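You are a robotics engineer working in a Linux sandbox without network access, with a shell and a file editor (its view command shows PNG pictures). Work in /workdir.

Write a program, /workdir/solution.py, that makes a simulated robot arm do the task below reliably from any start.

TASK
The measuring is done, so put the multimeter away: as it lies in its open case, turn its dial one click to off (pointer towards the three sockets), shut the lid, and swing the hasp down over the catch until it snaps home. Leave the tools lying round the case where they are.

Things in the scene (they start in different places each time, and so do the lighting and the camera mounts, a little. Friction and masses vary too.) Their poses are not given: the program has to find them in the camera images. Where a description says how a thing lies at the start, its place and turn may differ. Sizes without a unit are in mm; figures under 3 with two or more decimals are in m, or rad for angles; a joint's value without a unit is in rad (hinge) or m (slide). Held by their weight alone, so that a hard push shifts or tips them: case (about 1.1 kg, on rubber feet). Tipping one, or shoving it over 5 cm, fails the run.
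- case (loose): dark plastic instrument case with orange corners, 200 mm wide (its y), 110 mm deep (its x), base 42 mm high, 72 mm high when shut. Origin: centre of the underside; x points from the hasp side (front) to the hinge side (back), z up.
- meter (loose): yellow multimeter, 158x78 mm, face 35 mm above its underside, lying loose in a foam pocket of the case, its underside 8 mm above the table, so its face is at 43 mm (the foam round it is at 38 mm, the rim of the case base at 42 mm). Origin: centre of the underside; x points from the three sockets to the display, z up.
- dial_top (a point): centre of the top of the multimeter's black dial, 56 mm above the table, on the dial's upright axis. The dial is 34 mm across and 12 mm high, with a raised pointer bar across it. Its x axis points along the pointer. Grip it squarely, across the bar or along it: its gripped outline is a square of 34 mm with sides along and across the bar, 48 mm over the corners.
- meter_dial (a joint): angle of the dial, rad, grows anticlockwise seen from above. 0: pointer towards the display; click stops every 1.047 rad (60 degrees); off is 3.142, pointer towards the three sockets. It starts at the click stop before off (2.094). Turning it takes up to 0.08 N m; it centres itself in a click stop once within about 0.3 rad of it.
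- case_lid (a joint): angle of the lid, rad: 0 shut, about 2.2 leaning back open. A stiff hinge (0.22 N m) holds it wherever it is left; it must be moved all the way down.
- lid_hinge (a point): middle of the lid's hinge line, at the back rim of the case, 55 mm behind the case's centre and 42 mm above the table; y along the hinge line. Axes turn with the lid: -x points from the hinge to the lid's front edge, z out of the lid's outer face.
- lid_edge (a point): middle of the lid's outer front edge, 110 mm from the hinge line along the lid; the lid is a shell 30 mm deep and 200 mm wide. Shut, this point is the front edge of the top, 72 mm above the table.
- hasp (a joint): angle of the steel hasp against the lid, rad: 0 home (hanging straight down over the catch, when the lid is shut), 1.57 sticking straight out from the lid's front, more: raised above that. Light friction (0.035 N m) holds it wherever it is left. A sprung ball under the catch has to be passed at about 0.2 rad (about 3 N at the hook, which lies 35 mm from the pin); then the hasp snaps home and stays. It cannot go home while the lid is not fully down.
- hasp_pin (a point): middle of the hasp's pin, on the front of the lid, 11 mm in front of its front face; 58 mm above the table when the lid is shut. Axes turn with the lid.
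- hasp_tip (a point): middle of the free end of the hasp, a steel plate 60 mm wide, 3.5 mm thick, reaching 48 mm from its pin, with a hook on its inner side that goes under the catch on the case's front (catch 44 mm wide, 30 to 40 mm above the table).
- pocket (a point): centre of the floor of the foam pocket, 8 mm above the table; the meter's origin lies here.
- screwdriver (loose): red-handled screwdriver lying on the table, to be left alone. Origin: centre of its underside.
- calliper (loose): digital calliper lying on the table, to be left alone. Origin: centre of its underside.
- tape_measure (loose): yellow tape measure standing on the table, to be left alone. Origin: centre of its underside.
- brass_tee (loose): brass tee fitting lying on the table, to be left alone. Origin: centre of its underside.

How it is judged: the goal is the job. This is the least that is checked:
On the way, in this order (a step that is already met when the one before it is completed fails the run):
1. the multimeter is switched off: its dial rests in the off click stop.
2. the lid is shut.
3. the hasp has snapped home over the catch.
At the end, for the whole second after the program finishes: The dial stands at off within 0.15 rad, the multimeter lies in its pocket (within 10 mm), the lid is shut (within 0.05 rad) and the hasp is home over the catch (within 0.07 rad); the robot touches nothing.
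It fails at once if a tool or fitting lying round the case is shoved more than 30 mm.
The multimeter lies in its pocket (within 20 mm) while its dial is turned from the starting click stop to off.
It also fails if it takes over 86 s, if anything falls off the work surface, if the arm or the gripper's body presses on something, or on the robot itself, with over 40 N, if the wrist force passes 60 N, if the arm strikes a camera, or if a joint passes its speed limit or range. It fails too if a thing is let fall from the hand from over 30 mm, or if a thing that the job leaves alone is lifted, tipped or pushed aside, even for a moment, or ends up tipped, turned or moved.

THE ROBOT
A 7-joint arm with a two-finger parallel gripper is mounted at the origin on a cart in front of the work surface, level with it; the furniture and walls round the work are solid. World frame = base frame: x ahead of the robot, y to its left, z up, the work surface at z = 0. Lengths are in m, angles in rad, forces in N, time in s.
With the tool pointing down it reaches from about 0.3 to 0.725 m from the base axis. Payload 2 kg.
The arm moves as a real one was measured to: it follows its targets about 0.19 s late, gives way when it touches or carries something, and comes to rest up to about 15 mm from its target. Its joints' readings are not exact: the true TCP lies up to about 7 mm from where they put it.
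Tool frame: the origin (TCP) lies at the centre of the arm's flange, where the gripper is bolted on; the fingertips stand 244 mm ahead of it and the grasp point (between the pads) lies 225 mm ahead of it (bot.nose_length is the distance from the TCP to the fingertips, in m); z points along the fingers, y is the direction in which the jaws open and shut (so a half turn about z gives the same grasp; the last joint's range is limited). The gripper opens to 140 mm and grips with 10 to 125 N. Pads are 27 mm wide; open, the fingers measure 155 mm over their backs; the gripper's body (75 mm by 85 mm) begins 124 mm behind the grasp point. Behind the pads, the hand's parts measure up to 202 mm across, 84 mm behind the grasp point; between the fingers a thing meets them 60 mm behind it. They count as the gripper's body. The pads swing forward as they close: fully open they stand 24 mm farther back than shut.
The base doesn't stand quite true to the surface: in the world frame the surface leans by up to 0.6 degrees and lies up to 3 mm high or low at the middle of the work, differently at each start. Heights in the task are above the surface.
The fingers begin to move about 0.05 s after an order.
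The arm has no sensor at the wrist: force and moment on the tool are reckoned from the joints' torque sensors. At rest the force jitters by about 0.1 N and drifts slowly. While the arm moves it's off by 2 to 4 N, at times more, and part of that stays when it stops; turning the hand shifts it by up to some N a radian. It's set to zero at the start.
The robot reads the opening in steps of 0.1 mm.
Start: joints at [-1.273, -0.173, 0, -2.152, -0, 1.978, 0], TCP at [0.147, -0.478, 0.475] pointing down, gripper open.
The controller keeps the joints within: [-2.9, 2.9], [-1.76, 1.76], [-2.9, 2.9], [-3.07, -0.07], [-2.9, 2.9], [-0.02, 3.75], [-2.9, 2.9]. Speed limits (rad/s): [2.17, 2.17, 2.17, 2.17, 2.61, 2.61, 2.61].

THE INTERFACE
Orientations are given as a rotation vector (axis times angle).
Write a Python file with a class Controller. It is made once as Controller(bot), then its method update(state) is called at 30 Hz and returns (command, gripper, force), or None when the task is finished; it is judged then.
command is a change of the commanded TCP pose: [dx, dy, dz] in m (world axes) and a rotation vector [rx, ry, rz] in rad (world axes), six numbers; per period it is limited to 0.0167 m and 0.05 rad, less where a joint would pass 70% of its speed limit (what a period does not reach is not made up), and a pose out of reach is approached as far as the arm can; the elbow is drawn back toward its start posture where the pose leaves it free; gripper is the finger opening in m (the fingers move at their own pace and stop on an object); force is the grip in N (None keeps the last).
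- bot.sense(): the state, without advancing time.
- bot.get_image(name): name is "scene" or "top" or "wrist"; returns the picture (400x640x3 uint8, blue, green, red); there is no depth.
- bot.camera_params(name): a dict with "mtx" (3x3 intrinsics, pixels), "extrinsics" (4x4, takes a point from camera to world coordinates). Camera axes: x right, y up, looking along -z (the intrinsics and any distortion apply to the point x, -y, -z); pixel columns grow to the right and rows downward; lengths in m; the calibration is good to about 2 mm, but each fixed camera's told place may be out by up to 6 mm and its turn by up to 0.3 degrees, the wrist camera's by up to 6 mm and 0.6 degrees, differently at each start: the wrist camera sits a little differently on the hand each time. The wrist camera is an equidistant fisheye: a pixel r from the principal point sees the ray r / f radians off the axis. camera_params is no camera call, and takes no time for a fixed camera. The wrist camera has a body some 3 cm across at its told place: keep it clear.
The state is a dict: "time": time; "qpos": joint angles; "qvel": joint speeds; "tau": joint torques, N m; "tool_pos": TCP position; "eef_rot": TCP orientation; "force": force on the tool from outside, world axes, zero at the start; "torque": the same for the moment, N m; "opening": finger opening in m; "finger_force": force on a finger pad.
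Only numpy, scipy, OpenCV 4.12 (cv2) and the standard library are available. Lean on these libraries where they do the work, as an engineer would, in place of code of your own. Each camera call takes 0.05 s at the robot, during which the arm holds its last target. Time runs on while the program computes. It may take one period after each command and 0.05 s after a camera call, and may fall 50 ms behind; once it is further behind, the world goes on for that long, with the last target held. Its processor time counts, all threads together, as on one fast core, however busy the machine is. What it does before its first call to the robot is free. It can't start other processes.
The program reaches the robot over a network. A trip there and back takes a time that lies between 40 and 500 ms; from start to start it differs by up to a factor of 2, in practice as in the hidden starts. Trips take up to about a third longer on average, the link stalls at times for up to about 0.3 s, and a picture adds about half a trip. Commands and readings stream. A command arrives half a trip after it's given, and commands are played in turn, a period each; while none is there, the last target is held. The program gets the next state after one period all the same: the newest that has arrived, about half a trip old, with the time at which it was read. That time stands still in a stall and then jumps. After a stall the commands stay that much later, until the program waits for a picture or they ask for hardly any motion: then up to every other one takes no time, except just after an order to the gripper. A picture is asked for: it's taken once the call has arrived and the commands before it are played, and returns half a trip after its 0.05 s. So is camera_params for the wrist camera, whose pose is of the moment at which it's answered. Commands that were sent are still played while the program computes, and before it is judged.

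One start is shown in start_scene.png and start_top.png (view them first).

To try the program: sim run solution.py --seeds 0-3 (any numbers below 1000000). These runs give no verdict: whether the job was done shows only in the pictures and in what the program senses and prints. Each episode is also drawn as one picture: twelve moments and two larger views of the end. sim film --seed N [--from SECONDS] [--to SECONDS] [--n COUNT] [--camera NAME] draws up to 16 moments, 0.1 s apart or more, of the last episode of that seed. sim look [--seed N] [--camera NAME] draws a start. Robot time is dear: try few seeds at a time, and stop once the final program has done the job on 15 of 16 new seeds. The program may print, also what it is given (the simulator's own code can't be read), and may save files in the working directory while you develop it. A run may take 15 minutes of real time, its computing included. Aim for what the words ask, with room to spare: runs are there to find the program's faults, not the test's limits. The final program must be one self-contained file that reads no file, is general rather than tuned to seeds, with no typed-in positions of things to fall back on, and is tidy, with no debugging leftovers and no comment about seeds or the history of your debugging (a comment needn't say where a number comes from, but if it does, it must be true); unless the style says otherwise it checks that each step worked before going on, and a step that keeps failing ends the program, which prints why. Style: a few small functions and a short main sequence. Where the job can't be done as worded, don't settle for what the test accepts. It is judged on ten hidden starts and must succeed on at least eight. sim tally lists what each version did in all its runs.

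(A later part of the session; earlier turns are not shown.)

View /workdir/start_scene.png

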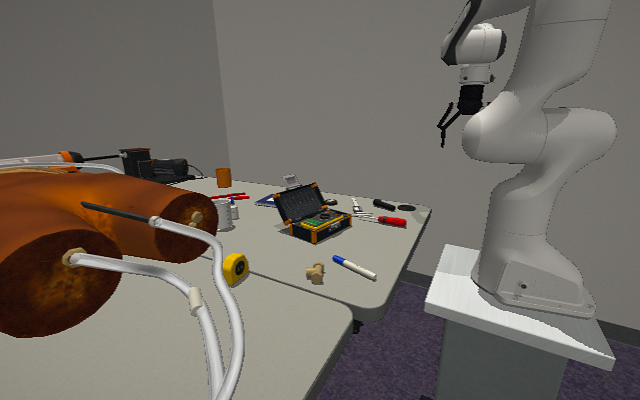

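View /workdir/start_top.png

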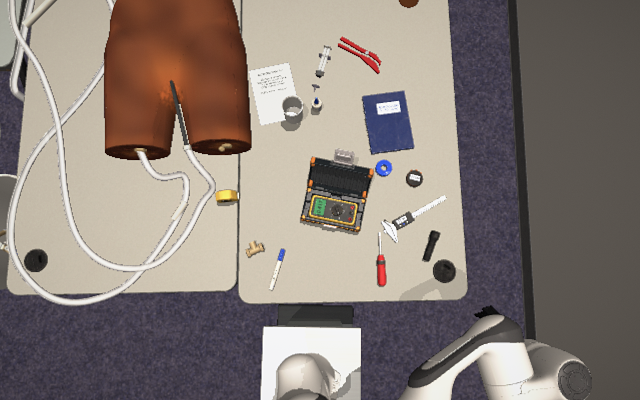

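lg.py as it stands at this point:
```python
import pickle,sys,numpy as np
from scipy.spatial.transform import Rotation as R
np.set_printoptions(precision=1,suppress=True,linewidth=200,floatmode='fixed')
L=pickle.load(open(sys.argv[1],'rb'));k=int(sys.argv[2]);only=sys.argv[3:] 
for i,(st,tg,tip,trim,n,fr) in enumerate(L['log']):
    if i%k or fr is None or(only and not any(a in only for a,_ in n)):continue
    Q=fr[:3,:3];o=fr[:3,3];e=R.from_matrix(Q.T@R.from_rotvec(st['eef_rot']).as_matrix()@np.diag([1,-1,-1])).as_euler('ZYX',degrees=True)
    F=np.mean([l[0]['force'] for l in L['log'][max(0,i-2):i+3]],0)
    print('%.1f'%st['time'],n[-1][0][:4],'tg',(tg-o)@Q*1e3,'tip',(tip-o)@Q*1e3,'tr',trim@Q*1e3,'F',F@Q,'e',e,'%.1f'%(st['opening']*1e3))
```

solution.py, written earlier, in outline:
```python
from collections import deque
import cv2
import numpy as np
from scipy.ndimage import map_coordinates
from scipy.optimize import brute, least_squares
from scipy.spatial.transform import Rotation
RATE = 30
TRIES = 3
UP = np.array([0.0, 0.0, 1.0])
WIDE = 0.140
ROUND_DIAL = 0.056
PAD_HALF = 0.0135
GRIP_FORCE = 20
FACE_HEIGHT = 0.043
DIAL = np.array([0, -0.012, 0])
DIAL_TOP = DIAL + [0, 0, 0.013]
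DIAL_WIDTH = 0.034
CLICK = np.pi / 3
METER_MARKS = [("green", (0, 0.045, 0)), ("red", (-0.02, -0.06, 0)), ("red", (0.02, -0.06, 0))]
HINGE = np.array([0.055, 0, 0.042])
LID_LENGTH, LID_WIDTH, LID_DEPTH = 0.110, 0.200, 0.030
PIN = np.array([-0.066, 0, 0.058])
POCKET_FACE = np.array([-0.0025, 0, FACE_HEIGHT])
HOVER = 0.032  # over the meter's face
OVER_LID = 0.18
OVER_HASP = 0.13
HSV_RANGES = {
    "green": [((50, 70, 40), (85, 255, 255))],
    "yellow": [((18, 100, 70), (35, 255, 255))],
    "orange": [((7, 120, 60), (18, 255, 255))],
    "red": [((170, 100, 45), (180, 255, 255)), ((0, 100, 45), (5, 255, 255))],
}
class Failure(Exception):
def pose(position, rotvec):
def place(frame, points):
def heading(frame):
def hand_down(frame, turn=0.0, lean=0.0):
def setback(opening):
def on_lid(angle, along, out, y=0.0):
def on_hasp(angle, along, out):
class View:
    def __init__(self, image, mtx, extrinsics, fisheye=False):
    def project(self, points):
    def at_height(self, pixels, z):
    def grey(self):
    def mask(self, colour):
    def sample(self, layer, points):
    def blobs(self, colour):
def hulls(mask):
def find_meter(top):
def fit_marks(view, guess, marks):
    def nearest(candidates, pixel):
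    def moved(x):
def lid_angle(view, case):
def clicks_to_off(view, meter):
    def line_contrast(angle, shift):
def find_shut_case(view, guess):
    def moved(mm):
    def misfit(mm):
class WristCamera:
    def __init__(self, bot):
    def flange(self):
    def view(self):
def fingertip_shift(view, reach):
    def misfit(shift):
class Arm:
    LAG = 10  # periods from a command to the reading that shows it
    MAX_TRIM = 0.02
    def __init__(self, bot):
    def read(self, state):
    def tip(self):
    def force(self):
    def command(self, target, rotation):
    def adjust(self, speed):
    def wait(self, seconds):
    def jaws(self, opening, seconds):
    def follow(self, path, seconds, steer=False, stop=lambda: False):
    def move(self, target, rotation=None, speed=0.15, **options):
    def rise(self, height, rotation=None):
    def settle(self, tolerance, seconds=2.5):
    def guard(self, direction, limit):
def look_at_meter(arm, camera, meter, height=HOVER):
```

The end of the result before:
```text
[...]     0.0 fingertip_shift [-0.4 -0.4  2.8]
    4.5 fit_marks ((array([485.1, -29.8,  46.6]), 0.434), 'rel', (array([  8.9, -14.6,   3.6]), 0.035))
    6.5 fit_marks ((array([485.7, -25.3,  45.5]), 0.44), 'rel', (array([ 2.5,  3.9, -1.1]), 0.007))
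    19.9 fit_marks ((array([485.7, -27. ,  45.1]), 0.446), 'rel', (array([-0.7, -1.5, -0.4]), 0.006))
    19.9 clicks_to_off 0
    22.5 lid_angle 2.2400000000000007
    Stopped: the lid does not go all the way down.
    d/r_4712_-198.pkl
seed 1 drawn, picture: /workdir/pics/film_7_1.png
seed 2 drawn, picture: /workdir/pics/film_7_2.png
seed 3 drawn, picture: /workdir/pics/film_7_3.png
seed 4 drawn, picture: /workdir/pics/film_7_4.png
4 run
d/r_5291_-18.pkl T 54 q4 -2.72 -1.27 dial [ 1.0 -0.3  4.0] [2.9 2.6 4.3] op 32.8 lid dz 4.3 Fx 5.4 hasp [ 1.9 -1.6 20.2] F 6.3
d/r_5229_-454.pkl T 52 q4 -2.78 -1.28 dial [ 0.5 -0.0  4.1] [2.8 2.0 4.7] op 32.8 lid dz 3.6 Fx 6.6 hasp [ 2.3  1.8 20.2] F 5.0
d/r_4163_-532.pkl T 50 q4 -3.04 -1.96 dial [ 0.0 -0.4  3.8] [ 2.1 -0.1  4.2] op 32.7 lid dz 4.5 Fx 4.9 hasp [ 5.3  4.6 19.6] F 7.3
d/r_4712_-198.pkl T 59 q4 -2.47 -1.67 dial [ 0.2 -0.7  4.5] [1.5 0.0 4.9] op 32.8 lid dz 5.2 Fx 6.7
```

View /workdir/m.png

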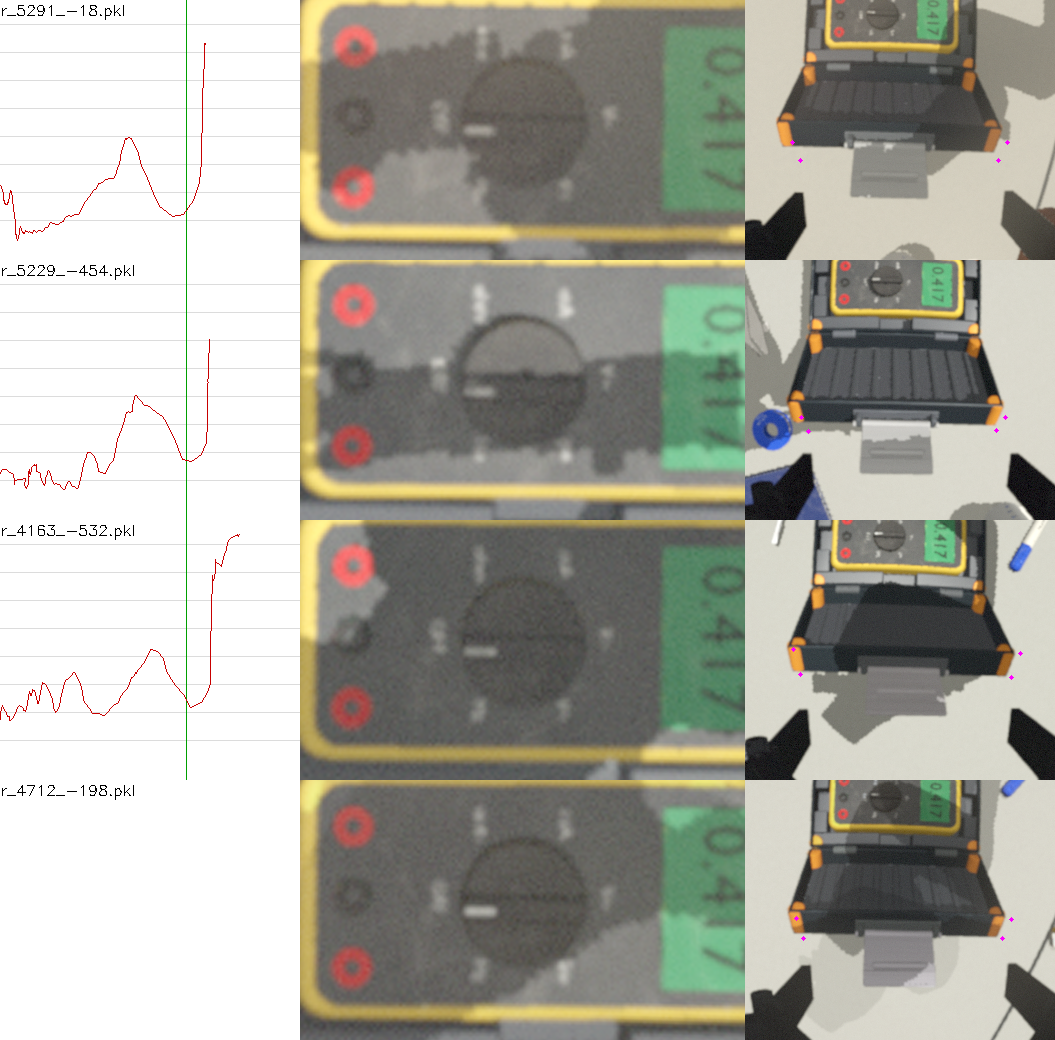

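```bash
cd /workdir; cat > t.py <<'E'
import pickle,glob
from solution import *
np.set_printoptions(precision=1,suppress=True,linewidth=200,floatmode='fixed')
M=METER_MARKS+[('orange',(x+.0025,y,-.001)) for x in(-.0455,.0455) for y in(-.0905,.0905)]
ims=[]
for fn in glob.glob('d/r_*.pkl'):
    L=pickle.load(open(fn,'rb'));V=L['views'];print(fn,V[1][1][:2].ravel(),V[1][2][:3,3]*1e3,Rotation.from_matrix(V[1][2][:3,:3]).as_euler('ZYX')*1e3)
    ims.append(V[1][0])
    for name,t,vi,a,r in L['calls']:
        if name=='lid_angle': r=fit_marks(View(*V[vi]),a[0]@pose(POCKET_FACE,[0,0,0]),METER_MARKS)
        elif name!='fit_marks' or r[2,3]<.02:continue
        if r is None:continue
        v=View(*V[vi]);P=np.array([p for _,p in M]);U=v.project(place(r,P));S=np.array([(b:=v.blobs(c))[np.linalg.norm(b-u,axis=1).argmin()] for (c,_),u in zip(M,U)])
        ok=np.linalg.norm(S-U,axis=1)<6
        st=min((l[0] for l in L['log']),key=lambda s:abs(s['time']-t))
        print('  ',name,r[:3,3]*1e3,'%.3f'%heading(r),'corner res',np.where(ok[:,None],S-U,np.nan)[3:].ravel(),'q',st['qpos']*57.3,'z',Rotation.from_rotvec(st['eef_rot']).apply([0,0,1e3])[:2])
cv2.imwrite('m.png',np.vstack([np.hstack(ims[:2]),np.hstack(ims[2:4])]))
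E
python3 t.py; python3 lg.py d/r_4712_-198.pkl 8 sweep_lid | sed -n 25,55p;  python3 lg.py d/r_4163_-532.pkl 10 fasten_hasp
```

View /workdir/m.png

```text
d/r_5340_85.pkl [309.7   0.0 316.6   0.0 309.7 195.3] [-74.9  13.4  20.5] [-1570.7     1.2  2915.2]
   fit_marks [531.9  -4.4  48.5] -0.030 corner res [ nan  nan  nan  nan  nan  nan -0.4  0.6] q [ -18.4   -4.9   18.6 -119.0    2.8  114.3    1.7] z [-0.4 17.7]
   fit_marks [531.9  -0.1  46.6] -0.020 corner res [ 0.1 -0.7 -0.1  0.6 -0.6  0.2 -0.9  1.1] q [ -11.1    1.9   10.7 -125.8    0.8  126.7    1.8] z [-17.7  17.5]
   fit_marks [531.0  -1.2  46.4] -0.011 corner res [ 2.0 -0.6  1.5  2.5 -0.1  0.3 -0.1  2.5] q [  -2.8    2.2    2.4 -126.3    0.1  129.1    0.6] z [8.8 3.3]
   lid_angle [531.4  -7.1  46.4] -0.047 corner res [0.4 1.0 0.4 1.5 0.9 2.7 1.2 2.7] q [ -1.6  28.2   1.3 -80.3   0.1 109.0   0.6] z [ 8.7 12.4]
d/r_4712_-198.pkl [309.7   0.0 316.6   0.0 309.7 195.3] [-74.9  13.4  20.5] [-1570.7     1.2  2915.2]
   fit_marks [485.1 -29.8  46.6] 0.434 corner res [ 0.5 -0.4  0.3  0.3 -0.7  0.5 -0.5  0.5] q [ -18.1  -15.1   14.8 -132.4    5.2  117.3  -28.2] z [-7.3 14.4]
   fit_marks [485.7 -25.3  45.5] 0.440 corner res [ 1.1  0.6 -0.0  0.4 -0.1  0.3 -1.1  0.5] q [ -11.3   -1.1    7.9 -138.0    1.5  136.0  -28.2] z [-15.3  16.6]
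   fit_marks [485.7 -27.0  45.1] 0.446 corner res [ 1.3  3.2  1.6  2.1  1.1  0.9 -1.4  3.1] q [  -4.8    0.5    1.1 -136.8    1.1  137.5  -29.4] z [ 5.7 13.2]
   lid_angle [488.2 -33.8  47.2] 0.417 corner res [nan nan 0.9 1.2 nan nan 0.5 1.7] q [   0.4   14.5    3.1 -100.8    0.6  115.9  -22.7] z [ 9.7 24.1]
d/r_5229_-454.pkl [309.7   0.0 316.6   0.0 309.7 195.3] [-74.9  13.4  20.5] [-1570.6     1.2  2915.2]
   fit_marks [523.4 -57.8  43.1] -0.124 corner res [ 0.1 -0.3  nan  nan  nan  nan  nan  nan] q [ -21.5   -5.7   15.9 -122.8    2.9  117.0    0.5] z [-3.8 18.5]
   fit_marks [524.0 -54.0  42.7] -0.114 corner res [ 0.6 -1.1  0.4  0.9 -0.2 -0.1 -0.6  1.3] q [ -14.8    5.7    8.5 -130.0    0.2  134.6    0.6] z [-15.5  18.8]
   fit_marks [525.2 -52.9  41.9] -0.109 corner res [-0.5 -2.6 -0.3  0.7  1.7  0.9 -1.5  1.1] q [  -8.4    6.5    2.4 -129.8   -0.1  136.7    0.4] z [8.1 3.3]
   lid_angle [524.5 -58.4  42.7] -0.133 corner res [-0.7 -0.4 -0.4  0.6 -1.0  1.3 -0.4  1.2] q [ -7.0  25.8   1.3 -84.7  -0.1 111.0   0.4] z [10.1  8.0]
d/r_4163_-532.pkl [309.7   0.0 316.6   0.0 309.7 195.3] [-74.9  13.4  20.5] [-1570.6     1.2  2915.2]
   fit_marks [416.7 -59.3  41.4] 0.262 corner res [ nan  nan -0.3  0.1 -0.6  0.7 -0.5  2.1] q [ -20.9  -24.5   12.6 -141.1    6.6  116.5  -25.8] z [-5.9 14.1]
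   fit_marks [417.9 -53.9  39.4] 0.274 corner res [ 0.2 -1.5 -0.6  0.8 -0.2  0.5 -1.5  1.4] q [ -15.5  -11.3    7.5 -150.2    3.6  138.1  -25.8] z [-12.4  18.6]
   fit_marks [418.6 -55.1  39.1] 0.272 corner res [ 1.7 -1.4  0.6  0.7  1.0  0.9 -0.6  1.9] q [  -7.6   -8.9   -0.5 -149.3    0.7  140.6  -24.2] z [4.4 8.3]
   lid_angle [420.4 -61.8  40.5] 0.244 corner res [0.5 0.6 0.2 0.7 0.7 2.3 1.4 1.1] q [  -4.5    5.0    2.8 -114.9    0.7  120.6  -18.4] z [12.3 14.1]
d/r_5291_-18.pkl [309.7   0.0 316.6   0.0 309.7 195.3] [-74.9  13.4  20.5] [-1570.6     1.2  2915.2]
   fit_marks [536.6 -19.2  43.4] 0.212 corner res [-0.8 -0.5  0.0 -0.1  nan  nan -0.3  0.2] q [ -16.9   -4.9   16.3 -121.9    2.4  117.0   -5.3] z [-3.9 14.2]
   fit_marks [536.2 -14.8  41.6] 0.226 corner res [ 0.3 -1.4 -0.5  1.0 -0.9 -0.2 -1.3  0.9] q [ -10.5    7.3    8.6 -127.9   -0.4  134.1  -12.7] z [-16.6  13.9]
   fit_marks [536.4 -13.9  41.8] 0.241 corner res [-0.1 -3.3 -0.5  2.5  1.8  0.4  nan  nan] q [  -4.0    9.1    2.6 -126.3   -0.5  135.8  -14.2] z [7.3 1.3]
   lid_angle [537.7 -20.8  42.4] 0.206 corner res [-1.2 -0.2 -0.6  0.9 -1.4  1.0 -1.2  1.7] q [  0.4  27.7   2.0 -81.7  -0.5 109.9 -11.4] z [8.6 9.3]
29.2 foll tg [ 38.4   0.0 107.9] tip [ 78.2   1.4 115.9] tr [-1.9 -2.1 -4.2] F [ 8.5 -0.1  3.9] e [-1.0 -0.6  0.2] 140.0
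29.5 foll tg [ 23.5   0.0 101.4] tip [ 58.2   0.6 111.6] tr [-2.0 -2.4 -4.1] F [ 6.2 -0.4  4.4] e [-0.8 -0.3  0.3] 140.0
29.8 foll tg [10.9 -0.0 93.3] tip [ 38.9   0.6 104.8] tr [-2.4 -2.6 -3.1] F [ 5.5 -0.9  4.0] e [-0.8  0.0  0.5] 140.0
30.0 foll tg [ 0.8 -0.0 84.3] tip [20.5  1.3 94.9] tr [-3.1 -2.9 -1.9] F [ 5.1 -0.5  3.0] e [-1.0  0.5  0.8] 140.0
30.3 foll tg [-6.8 -0.0 75.6] tip [ 6.7  2.0 83.5] tr [-4.0 -3.4 -0.8] F [ 6.0 -0.6  0.4] e [-1.0  0.7  0.9] 140.0
30.6 foll tg [-12.2  -0.0  67.8] tip [-2.2  1.7 73.7] tr [-5.2 -4.1  0.2] F [5.7 0.2 0.3] e [-0.9  0.7  0.9] 140.0
30.8 foll tg [-15.6   0.0  61.8] tip [-9.9  0.3 66.1] tr [-6.2 -4.4  0.9] F [ 5.5 -0.9 -0.0] e [-0.9  0.7  0.9] 140.0
31.1 foll tg [-17.5  -0.0  58.0] tip [-15.4  -0.1  60.4] tr [-6.7 -4.4  1.2] F [ 4.6 -2.1 -1.0] e [-1.0  0.8  0.9] 140.0
31.4 foll tg [-18.1  -0.0  56.7] tip [-19.0  -0.1  56.4] tr [-6.7 -4.3  1.2] F [ 4.8 -2.3 -0.1] e [-1.0  0.8  0.9] 140.0
31.6 foll tg [-18.1  -0.0  56.2] tip [-20.7  -0.1  54.5] tr [-6.7 -4.3  1.2] F [ 3.6 -2.7  0.2] e [-1.0  0.8  0.9] 140.0
31.9 foll tg [-18.2  -0.0  54.5] tip [-21.0  -0.3  54.2] tr [-6.7 -4.3  1.2] F [ 3.6 -2.8  0.2] e [-1.0  0.8  0.9] 140.0
32.1 foll tg [-18.4  -0.0  51.8] tip [-21.3  -0.6  53.6] tr [-6.7 -4.3  1.2] F [ 2.2 -2.2  1.1] e [-1.0  0.7  0.9] 140.0
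32.4 foll tg [-18.7  -0.0  48.2] tip [-21.3  -0.6  53.5] tr [-6.7 -4.3  1.2] F [ 1.5 -0.9  2.7] e [-1.0  0.7  0.9] 140.0
32.7 foll tg [-19.1   0.0  43.9] tip [-21.3  -0.6  53.3] tr [-6.7 -4.3  1.2] F [ 1.3 -0.0  5.2] e [-1.0  0.6  0.8] 140.0
33.8 foll tg [-18.0  -0.0 177.9] tip [-18.0  -1.8 139.5] tr [-6.7 -4.3  1.2] F [ 4.9 -2.2  1.1] e [-0.9 -0.4  0.7] 140.0
33.8 foll tg [ 10.0  -0.0 177.9] tip [-18.0  -1.5 158.2] tr [-6.7 -4.3  1.2] F [ 5.6 -1.5  0.5] e [-0.9 -0.7  0.6] 140.0
34.3 foll tg [ 64.9   0.0 177.9] tip [-18.2   0.4 176.5] tr [-6.7 -4.3  1.2] F [ 4.6 -2.0 -0.1] e [-0.7 -1.0  0.4] 140.0
34.5 foll tg [125.8   0.0 177.9] tip [  2.2   0.1 179.7] tr [-6.7 -4.3  1.2] F [ 3.6 -2.3  0.5] e [ 0.4 -1.3 -0.1] 140.0
34.8 foll tg [169.4  -0.0 177.9] tip [ 50.4  -0.3 182.2] tr [-6.7 -4.3  1.2] F [ 4.5 -2.6 -0.4] e [ 0.6 -1.6 -0.3] 140.0
35.1 wait tg [180.3  -0.0 177.9] tip [114.3   2.9 181.1] tr [-6.7 -4.3  1.2] F [ 4.9 -1.3  0.5] e [ 0.7 -1.6  0.2] 140.0
35.4 wait tg [180.3  -0.0 177.9] tip [158.0   3.2 177.6] tr [-6.7 -4.3  1.2] F [ 5.0 -2.3 -0.4] e [ 0.6 -1.3  0.8] 140.0
35.6 sett tg [180.3  -0.0 177.9] tip [172.3   1.4 174.9] tr [-4.0 -5.6  1.2] F [ 3.7 -1.2 -0.5] e [ 0.6 -1.1  1.0] 140.0
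35.9 sett tg [180.3  -0.0 177.9] tip [173.6   0.9 176.2] tr [-1.5 -6.8  1.2] F [ 4.0 -0.5  0.2] e [ 0.6 -1.1  1.0] 140.0
36.1 sett tg [180.3  -0.0 177.9] tip [175.4   0.1 177.1] tr [ 0.0 -7.5  1.2] F [ 5.5 -0.8 -0.5] e [ 0.6 -1.1  1.0] 140.0
36.4 foll tg [180.3  -0.0 176.4] tip [177.8  -1.3 176.7] tr [ 0.0 -7.5  1.2] F [ 5.3 -1.7 -0.2] e [ 0.6 -1.1  1.0] 140.0
36.7 foll tg [180.3  -0.0 165.2] tip [179.5  -2.2 176.5] tr [ 0.1 -7.3  1.2] F [ 5.2 -1.8 -0.2] e [ 0.5 -1.1  0.9] 140.0
37.0 foll tg [180.3  -0.0 145.3] tip [179.4  -2.4 175.1] tr [ 0.4 -6.5  1.2] F [ 5.7 -1.8  0.0] e [ 0.5 -0.9  0.9] 140.0
37.2 foll tg [180.3  -0.0 120.7] tip [177.3  -1.6 165.9] tr [ 0.9 -5.8  1.2] F [ 4.4 -1.8 -0.5] e [ 0.5 -0.2  1.2] 140.0
37.5 foll tg [180.3  -0.0  96.9] tip [179.0  -1.6 146.9] tr [ 1.2 -5.6  1.2] F [ 4.7 -1.2  1.0] e [0.6 0.1 1.3] 140.0
37.7 foll tg [180.3  -0.0  78.8] tip [180.0  -1.2 122.0] tr [ 1.4 -5.2  1.2] F [ 5.1 -2.0 -0.7] e [0.6 0.2 1.4] 140.0
38.0 foll tg [180.3  -0.0  70.3] tip [180.1  -1.0  97.5] tr [ 1.5 -4.8  1.2] F [ 4.8 -1.9  0.3] e [0.6 0.3 1.3] 140.0
33.7 foll tg [ 74.4   2.3 100.3] tip [68.2 -3.7 98.9] tr [-5.1 -6.4  2.0] F [-2.7 -0.5 -3.0] e [ 1.2 -0.8  0.0] 140.0
34.2 foll tg [ 74.4   2.3 122.7] tip [ 68.4  -3.7 100.2] tr [-5.1 -6.4  2.0] F [-1.8  0.1 -3.1] e [ 1.2 -0.7  0.1] 140.0
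34.6 wait tg [ 74.4   2.3 133.9] tip [ 71.8  -4.9 117.7] tr [-5.1 -6.4  2.0] F [-1.3 -0.8 -2.7] e [ 1.2 -0.3  0.2] 140.0
34.9 foll tg [ 69.0   2.2 133.9] tip [ 72.4  -5.1 130.1] tr [-5.1 -6.4  2.0] F [-0.9 -0.5 -2.1] e [ 1.3 -0.5  0.1] 76.0
35.2 foll tg [ 15.4   1.6 133.9] tip [ 68.8  -5.6 129.9] tr [-5.1 -6.4  2.0] F [-0.9 -0.6 -1.9] e [ 1.0 -0.3  0.2] 0.3
35.6 foll tg [-60.2   0.6 133.9] tip [ 20.7  -5.8 128.1] tr [-5.1 -6.4  2.0] F [-0.8 -0.7 -1.8] e [-0.5  0.5  0.8] 0.0
35.9 foll tg [-103.7    0.0  133.9] tip [-52.3  -7.5 130.9] tr [-5.1 -6.4  2.0] F [-1.9 -0.4 -2.0] e [-1.0  0.8  1.1] 0.0
36.2 wait tg [-105.0   -0.0  133.9] tip [-97.8  -4.1 133.2] tr [-5.1 -6.4  2.0] F [-3.0  0.1 -1.9] e [-1.0  0.1  0.9] 0.0
36.6 sett tg [-105.0   -0.0  133.9] tip [-101.4   -1.9  133.8] tr [-6.3 -6.1  2.0] F [-1.5  0.6 -1.5] e [-0.9 -0.3  0.8] 0.0
36.9 sett tg [-105.0   -0.0  133.9] tip [-102.4   -2.3  133.2] tr [-8.0 -5.6  2.0] F [-1.6 -0.2 -1.7] e [-0.9 -0.3  0.8] 0.0
37.2 foll tg [-105.0   -0.0  132.5] tip [-103.9   -2.7  132.9] tr [-8.0 -5.6  2.0] F [-0.5  0.1 -1.0] e [-0.9 -0.3  0.8] 0.0
37.6 foll tg [-105.0   -0.0  118.8] tip [-104.4   -2.9  132.9] tr [-8.2 -5.1  2.0] F [ 0.3 -0.4 -1.0] e [-0.8 -0.3  0.7] 0.0
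37.9 foll tg [-105.0   -0.0   98.6] tip [-109.8   -0.4  127.5] tr [-7.5 -4.3  2.0] F [-2.1  0.4 -1.5] e [-0.8  0.3  1.0] 0.0
38.2 foll tg [-105.0   -0.0   84.8] tip [-112.1    1.6  111.2] tr [-4.9 -4.7  2.0] F [-2.0 -1.7 -1.4] e [-0.8  0.1  0.7] 0.0
38.6 foll tg [-105.4   -0.0   83.1] tip [-110.9    1.4   93.7] tr [-2.2 -5.3  2.0] F [-1.6 -0.7 -1.3] e [-0.7  0.1  0.6] 0.0
38.9 foll tg [-107.6    0.0   80.6] tip [-109.5    0.7   86.9] tr [-0.2 -5.7  0.7] F [-2.0  0.1 -1.7] e [-0.6  0.3  0.6] 0.0
39.2 foll tg [-110.9    0.0   75.6] tip [-108.5    0.0   85.3] tr [ 1.2 -5.9 -0.5] F [-1.2  0.1 -0.4] e [-0.6  0.3  0.6] 0.0
39.6 foll tg [-114.1    0.0   68.1] tip [-108.6   -0.9   80.8] tr [ 1.8 -5.7 -0.9] F [-1.7  0.2  0.4] e [-0.7  0.3  0.6] 0.0
39.9 foll tg [-115.5   -0.0   58.7] tip [-110.8   -0.7   73.2] tr [ 1.4 -5.3 -0.8] F [-3.0 -0.9 -0.5] e [-0.8  0.3  0.6] 0.0
40.2 foll tg [-114.3    0.0   48.6] tip [-112.8   -0.2   64.5] tr [ 0.5 -5.2 -0.7] F [-2.2 -0.5 -1.7] e [-0.8  0.3  0.6] 0.0
40.6 foll tg [-110.4   -0.0   39.1] tip [-113.1   -0.1   55.1] tr [-0.6 -5.2 -0.9] F [-1.9 -0.3 -0.5] e [-0.8  0.2  0.5] -0.0
40.9 foll tg [-105.1   -0.0   31.9] tip [-111.0   -1.2   45.9] tr [-1.7 -4.9 -1.3] F [-2.1  0.7 -0.1] e [-0.5 -0.4  0.1] -0.0
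41.2 foll tg [-100.0    0.0   27.2] tip [-109.0   -4.2   36.7] tr [-2.3 -4.0 -1.7] F [-1.5  0.4 -1.6] e [-0.2 -1.9 -0.4] -0.0
41.6 foll tg [-96.4   0.0  24.9] tip [-105.7   -5.6   30.6] tr [-2.2 -1.9 -1.6] F [-1.8  1.1 -0.6] e [-0.2 -3.3 -0.5] -0.0
41.9 wait tg [-95.3  -0.0  24.3] tip [-102.2   -5.2   27.5] tr [-2.1  0.1 -1.4] F [-3.2 -1.2  0.8] e [-0.3 -4.3 -0.6] 0.0
42.2 wait tg [-95.3  -0.0  24.3] tip [-100.5   -4.5   26.1] tr [-2.1  0.1 -1.4] F [-3.1 -2.5 -1.5] e [-0.4 -4.7 -0.5] 0.0
42.6 sett tg [-95.3  -0.0  24.3] tip [-100.3   -4.0   25.9] tr [ 0.2  2.0 -1.4] F [-2.2 -1.5 -1.9] e [-0.4 -4.8 -0.5] 0.0
42.9 sett tg [-95.3  -0.0  24.3] tip [-99.9  -3.1  25.8] tr [ 2.7  3.8 -1.4] F [-3.0 -1.6 -2.5] e [-0.4 -4.8 -0.4] 0.0
43.2 sett tg [-95.3  -0.0  24.3] tip [-98.5  -0.8  25.3] tr [ 4.2  4.2 -1.4] F [-2.9 -1.1 -0.4] e [-0.3 -4.9 -0.3] 0.0
43.6 foll tg [-95.1  -0.0  24.3] tip [-97.3   0.6  24.9] tr [ 4.2  4.2 -1.4] F [-3.2 -1.4 -0.7] e [-0.2 -4.9 -0.3] 0.0
43.9 foll tg [-94.1   0.0  24.1] tip [-96.9   0.9  24.7] tr [ 4.2  4.2 -1.4] F [-3.6 -0.9 -1.1] e [-0.2 -4.9 -0.3] 0.0
44.2 foll tg [-92.2  -0.0  23.9] tip [-96.4   1.1  24.5] tr [ 4.2  4.2 -1.4] F [-3.5 -0.5 -1.2] e [-0.3 -5.0 -0.3] 0.0
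44.6 foll tg [-89.5  -0.0  23.6] tip [-95.3   1.3  23.9] tr [ 4.2  4.2 -1.4] F [-3.9 -0.5 -1.5] e [-0.4 -5.1 -0.3] 0.0
44.9 foll tg [-86.2  -0.0  23.2] tip [-93.5   1.8  23.2] tr [ 4.2  4.2 -1.4] F [-4.0 -0.6 -1.8] e [-0.4 -5.4 -0.3] 0.0
45.2 foll tg [-82.4  -0.0  22.8] tip [-91.3   2.4  22.4] tr [ 4.2  4.2 -1.4] F [-3.3 -1.3 -2.4] e [-0.5 -5.6 -0.3] 0.0
45.6 foll tg [-78.3  -0.0  22.3] tip [-88.5   3.1  21.5] tr [ 4.2  4.2 -1.4] F [-3.3 -0.4 -3.0] e [-0.5 -5.9 -0.3] 0.0
45.9 foll tg [-74.2   0.0  21.8] tip [-86.4   3.1  20.8] tr [ 4.2  4.2 -1.4] F [-4.4 -0.7 -0.7] e [-0.5 -6.0 -0.2] 0.0
46.2 foll tg [-70.2  -0.0  21.3] tip [-82.4   3.2  20.2] tr [ 4.2  4.2 -1.4] F [-3.9 -1.5 -2.5] e [-0.5 -6.4 -0.2] -0.0
46.6 foll tg [-66.6  -0.0  20.9] tip [-78.9   4.0  19.7] tr [ 4.2  4.2 -1.4] F [-6.0 -2.5  1.8] e [-0.5 -6.6 -0.2] -0.0
46.9 foll tg [-63.5  -0.0  20.5] tip [-78.7   4.1  19.7] tr [ 4.2  4.2 -1.4] F [-7.7 -3.4  3.3] e [-0.5 -6.7 -0.1] 0.0
47.3 wait tg [-62.2  -0.0  20.4] tip [-77.6   4.3  19.6] tr [ 4.2  4.2 -1.4] F [-8.5 -2.7  3.6] e [-0.6 -6.8  0.0] -0.0
47.6 wait tg [-62.2  -0.0  20.4] tip [-76.0   4.6  19.6] tr [ 4.2  4.2 -1.4] F [-9.5 -1.9  4.1] e [-0.5 -6.9  0.1] -0.0
47.9 foll tg [-79.8  -0.0  24.2] tip [-76.0   4.6  19.6] tr [ 4.2  4.2 -1.4] F [-9.4 -1.9  3.9] e [-0.5 -6.9  0.1] -0.0
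48.2 foll tg [-104.5   -0.0   29.6] tip [-78.2   4.5  19.1] tr [ 4.2  4.2 -1.4] F [-1.0 -0.7 -2.2] e [-0.3 -6.8  0.1] -0.0
48.6 foll tg [-106.3   -0.0   56.0] tip [-93.6   2.8  21.6] tr [ 4.2  4.2 -1.4] F [-2.5  0.9 -2.0] e [-0.5 -7.5 -0.0] -0.0
48.9 foll tg [-106.3   -0.0  124.9] tip [-101.4   11.5   47.5] tr [ 4.2  4.2 -1.4] F [-1.9 -0.4 -2.9] e [ 0.3 -5.2  1.5] -0.0
```

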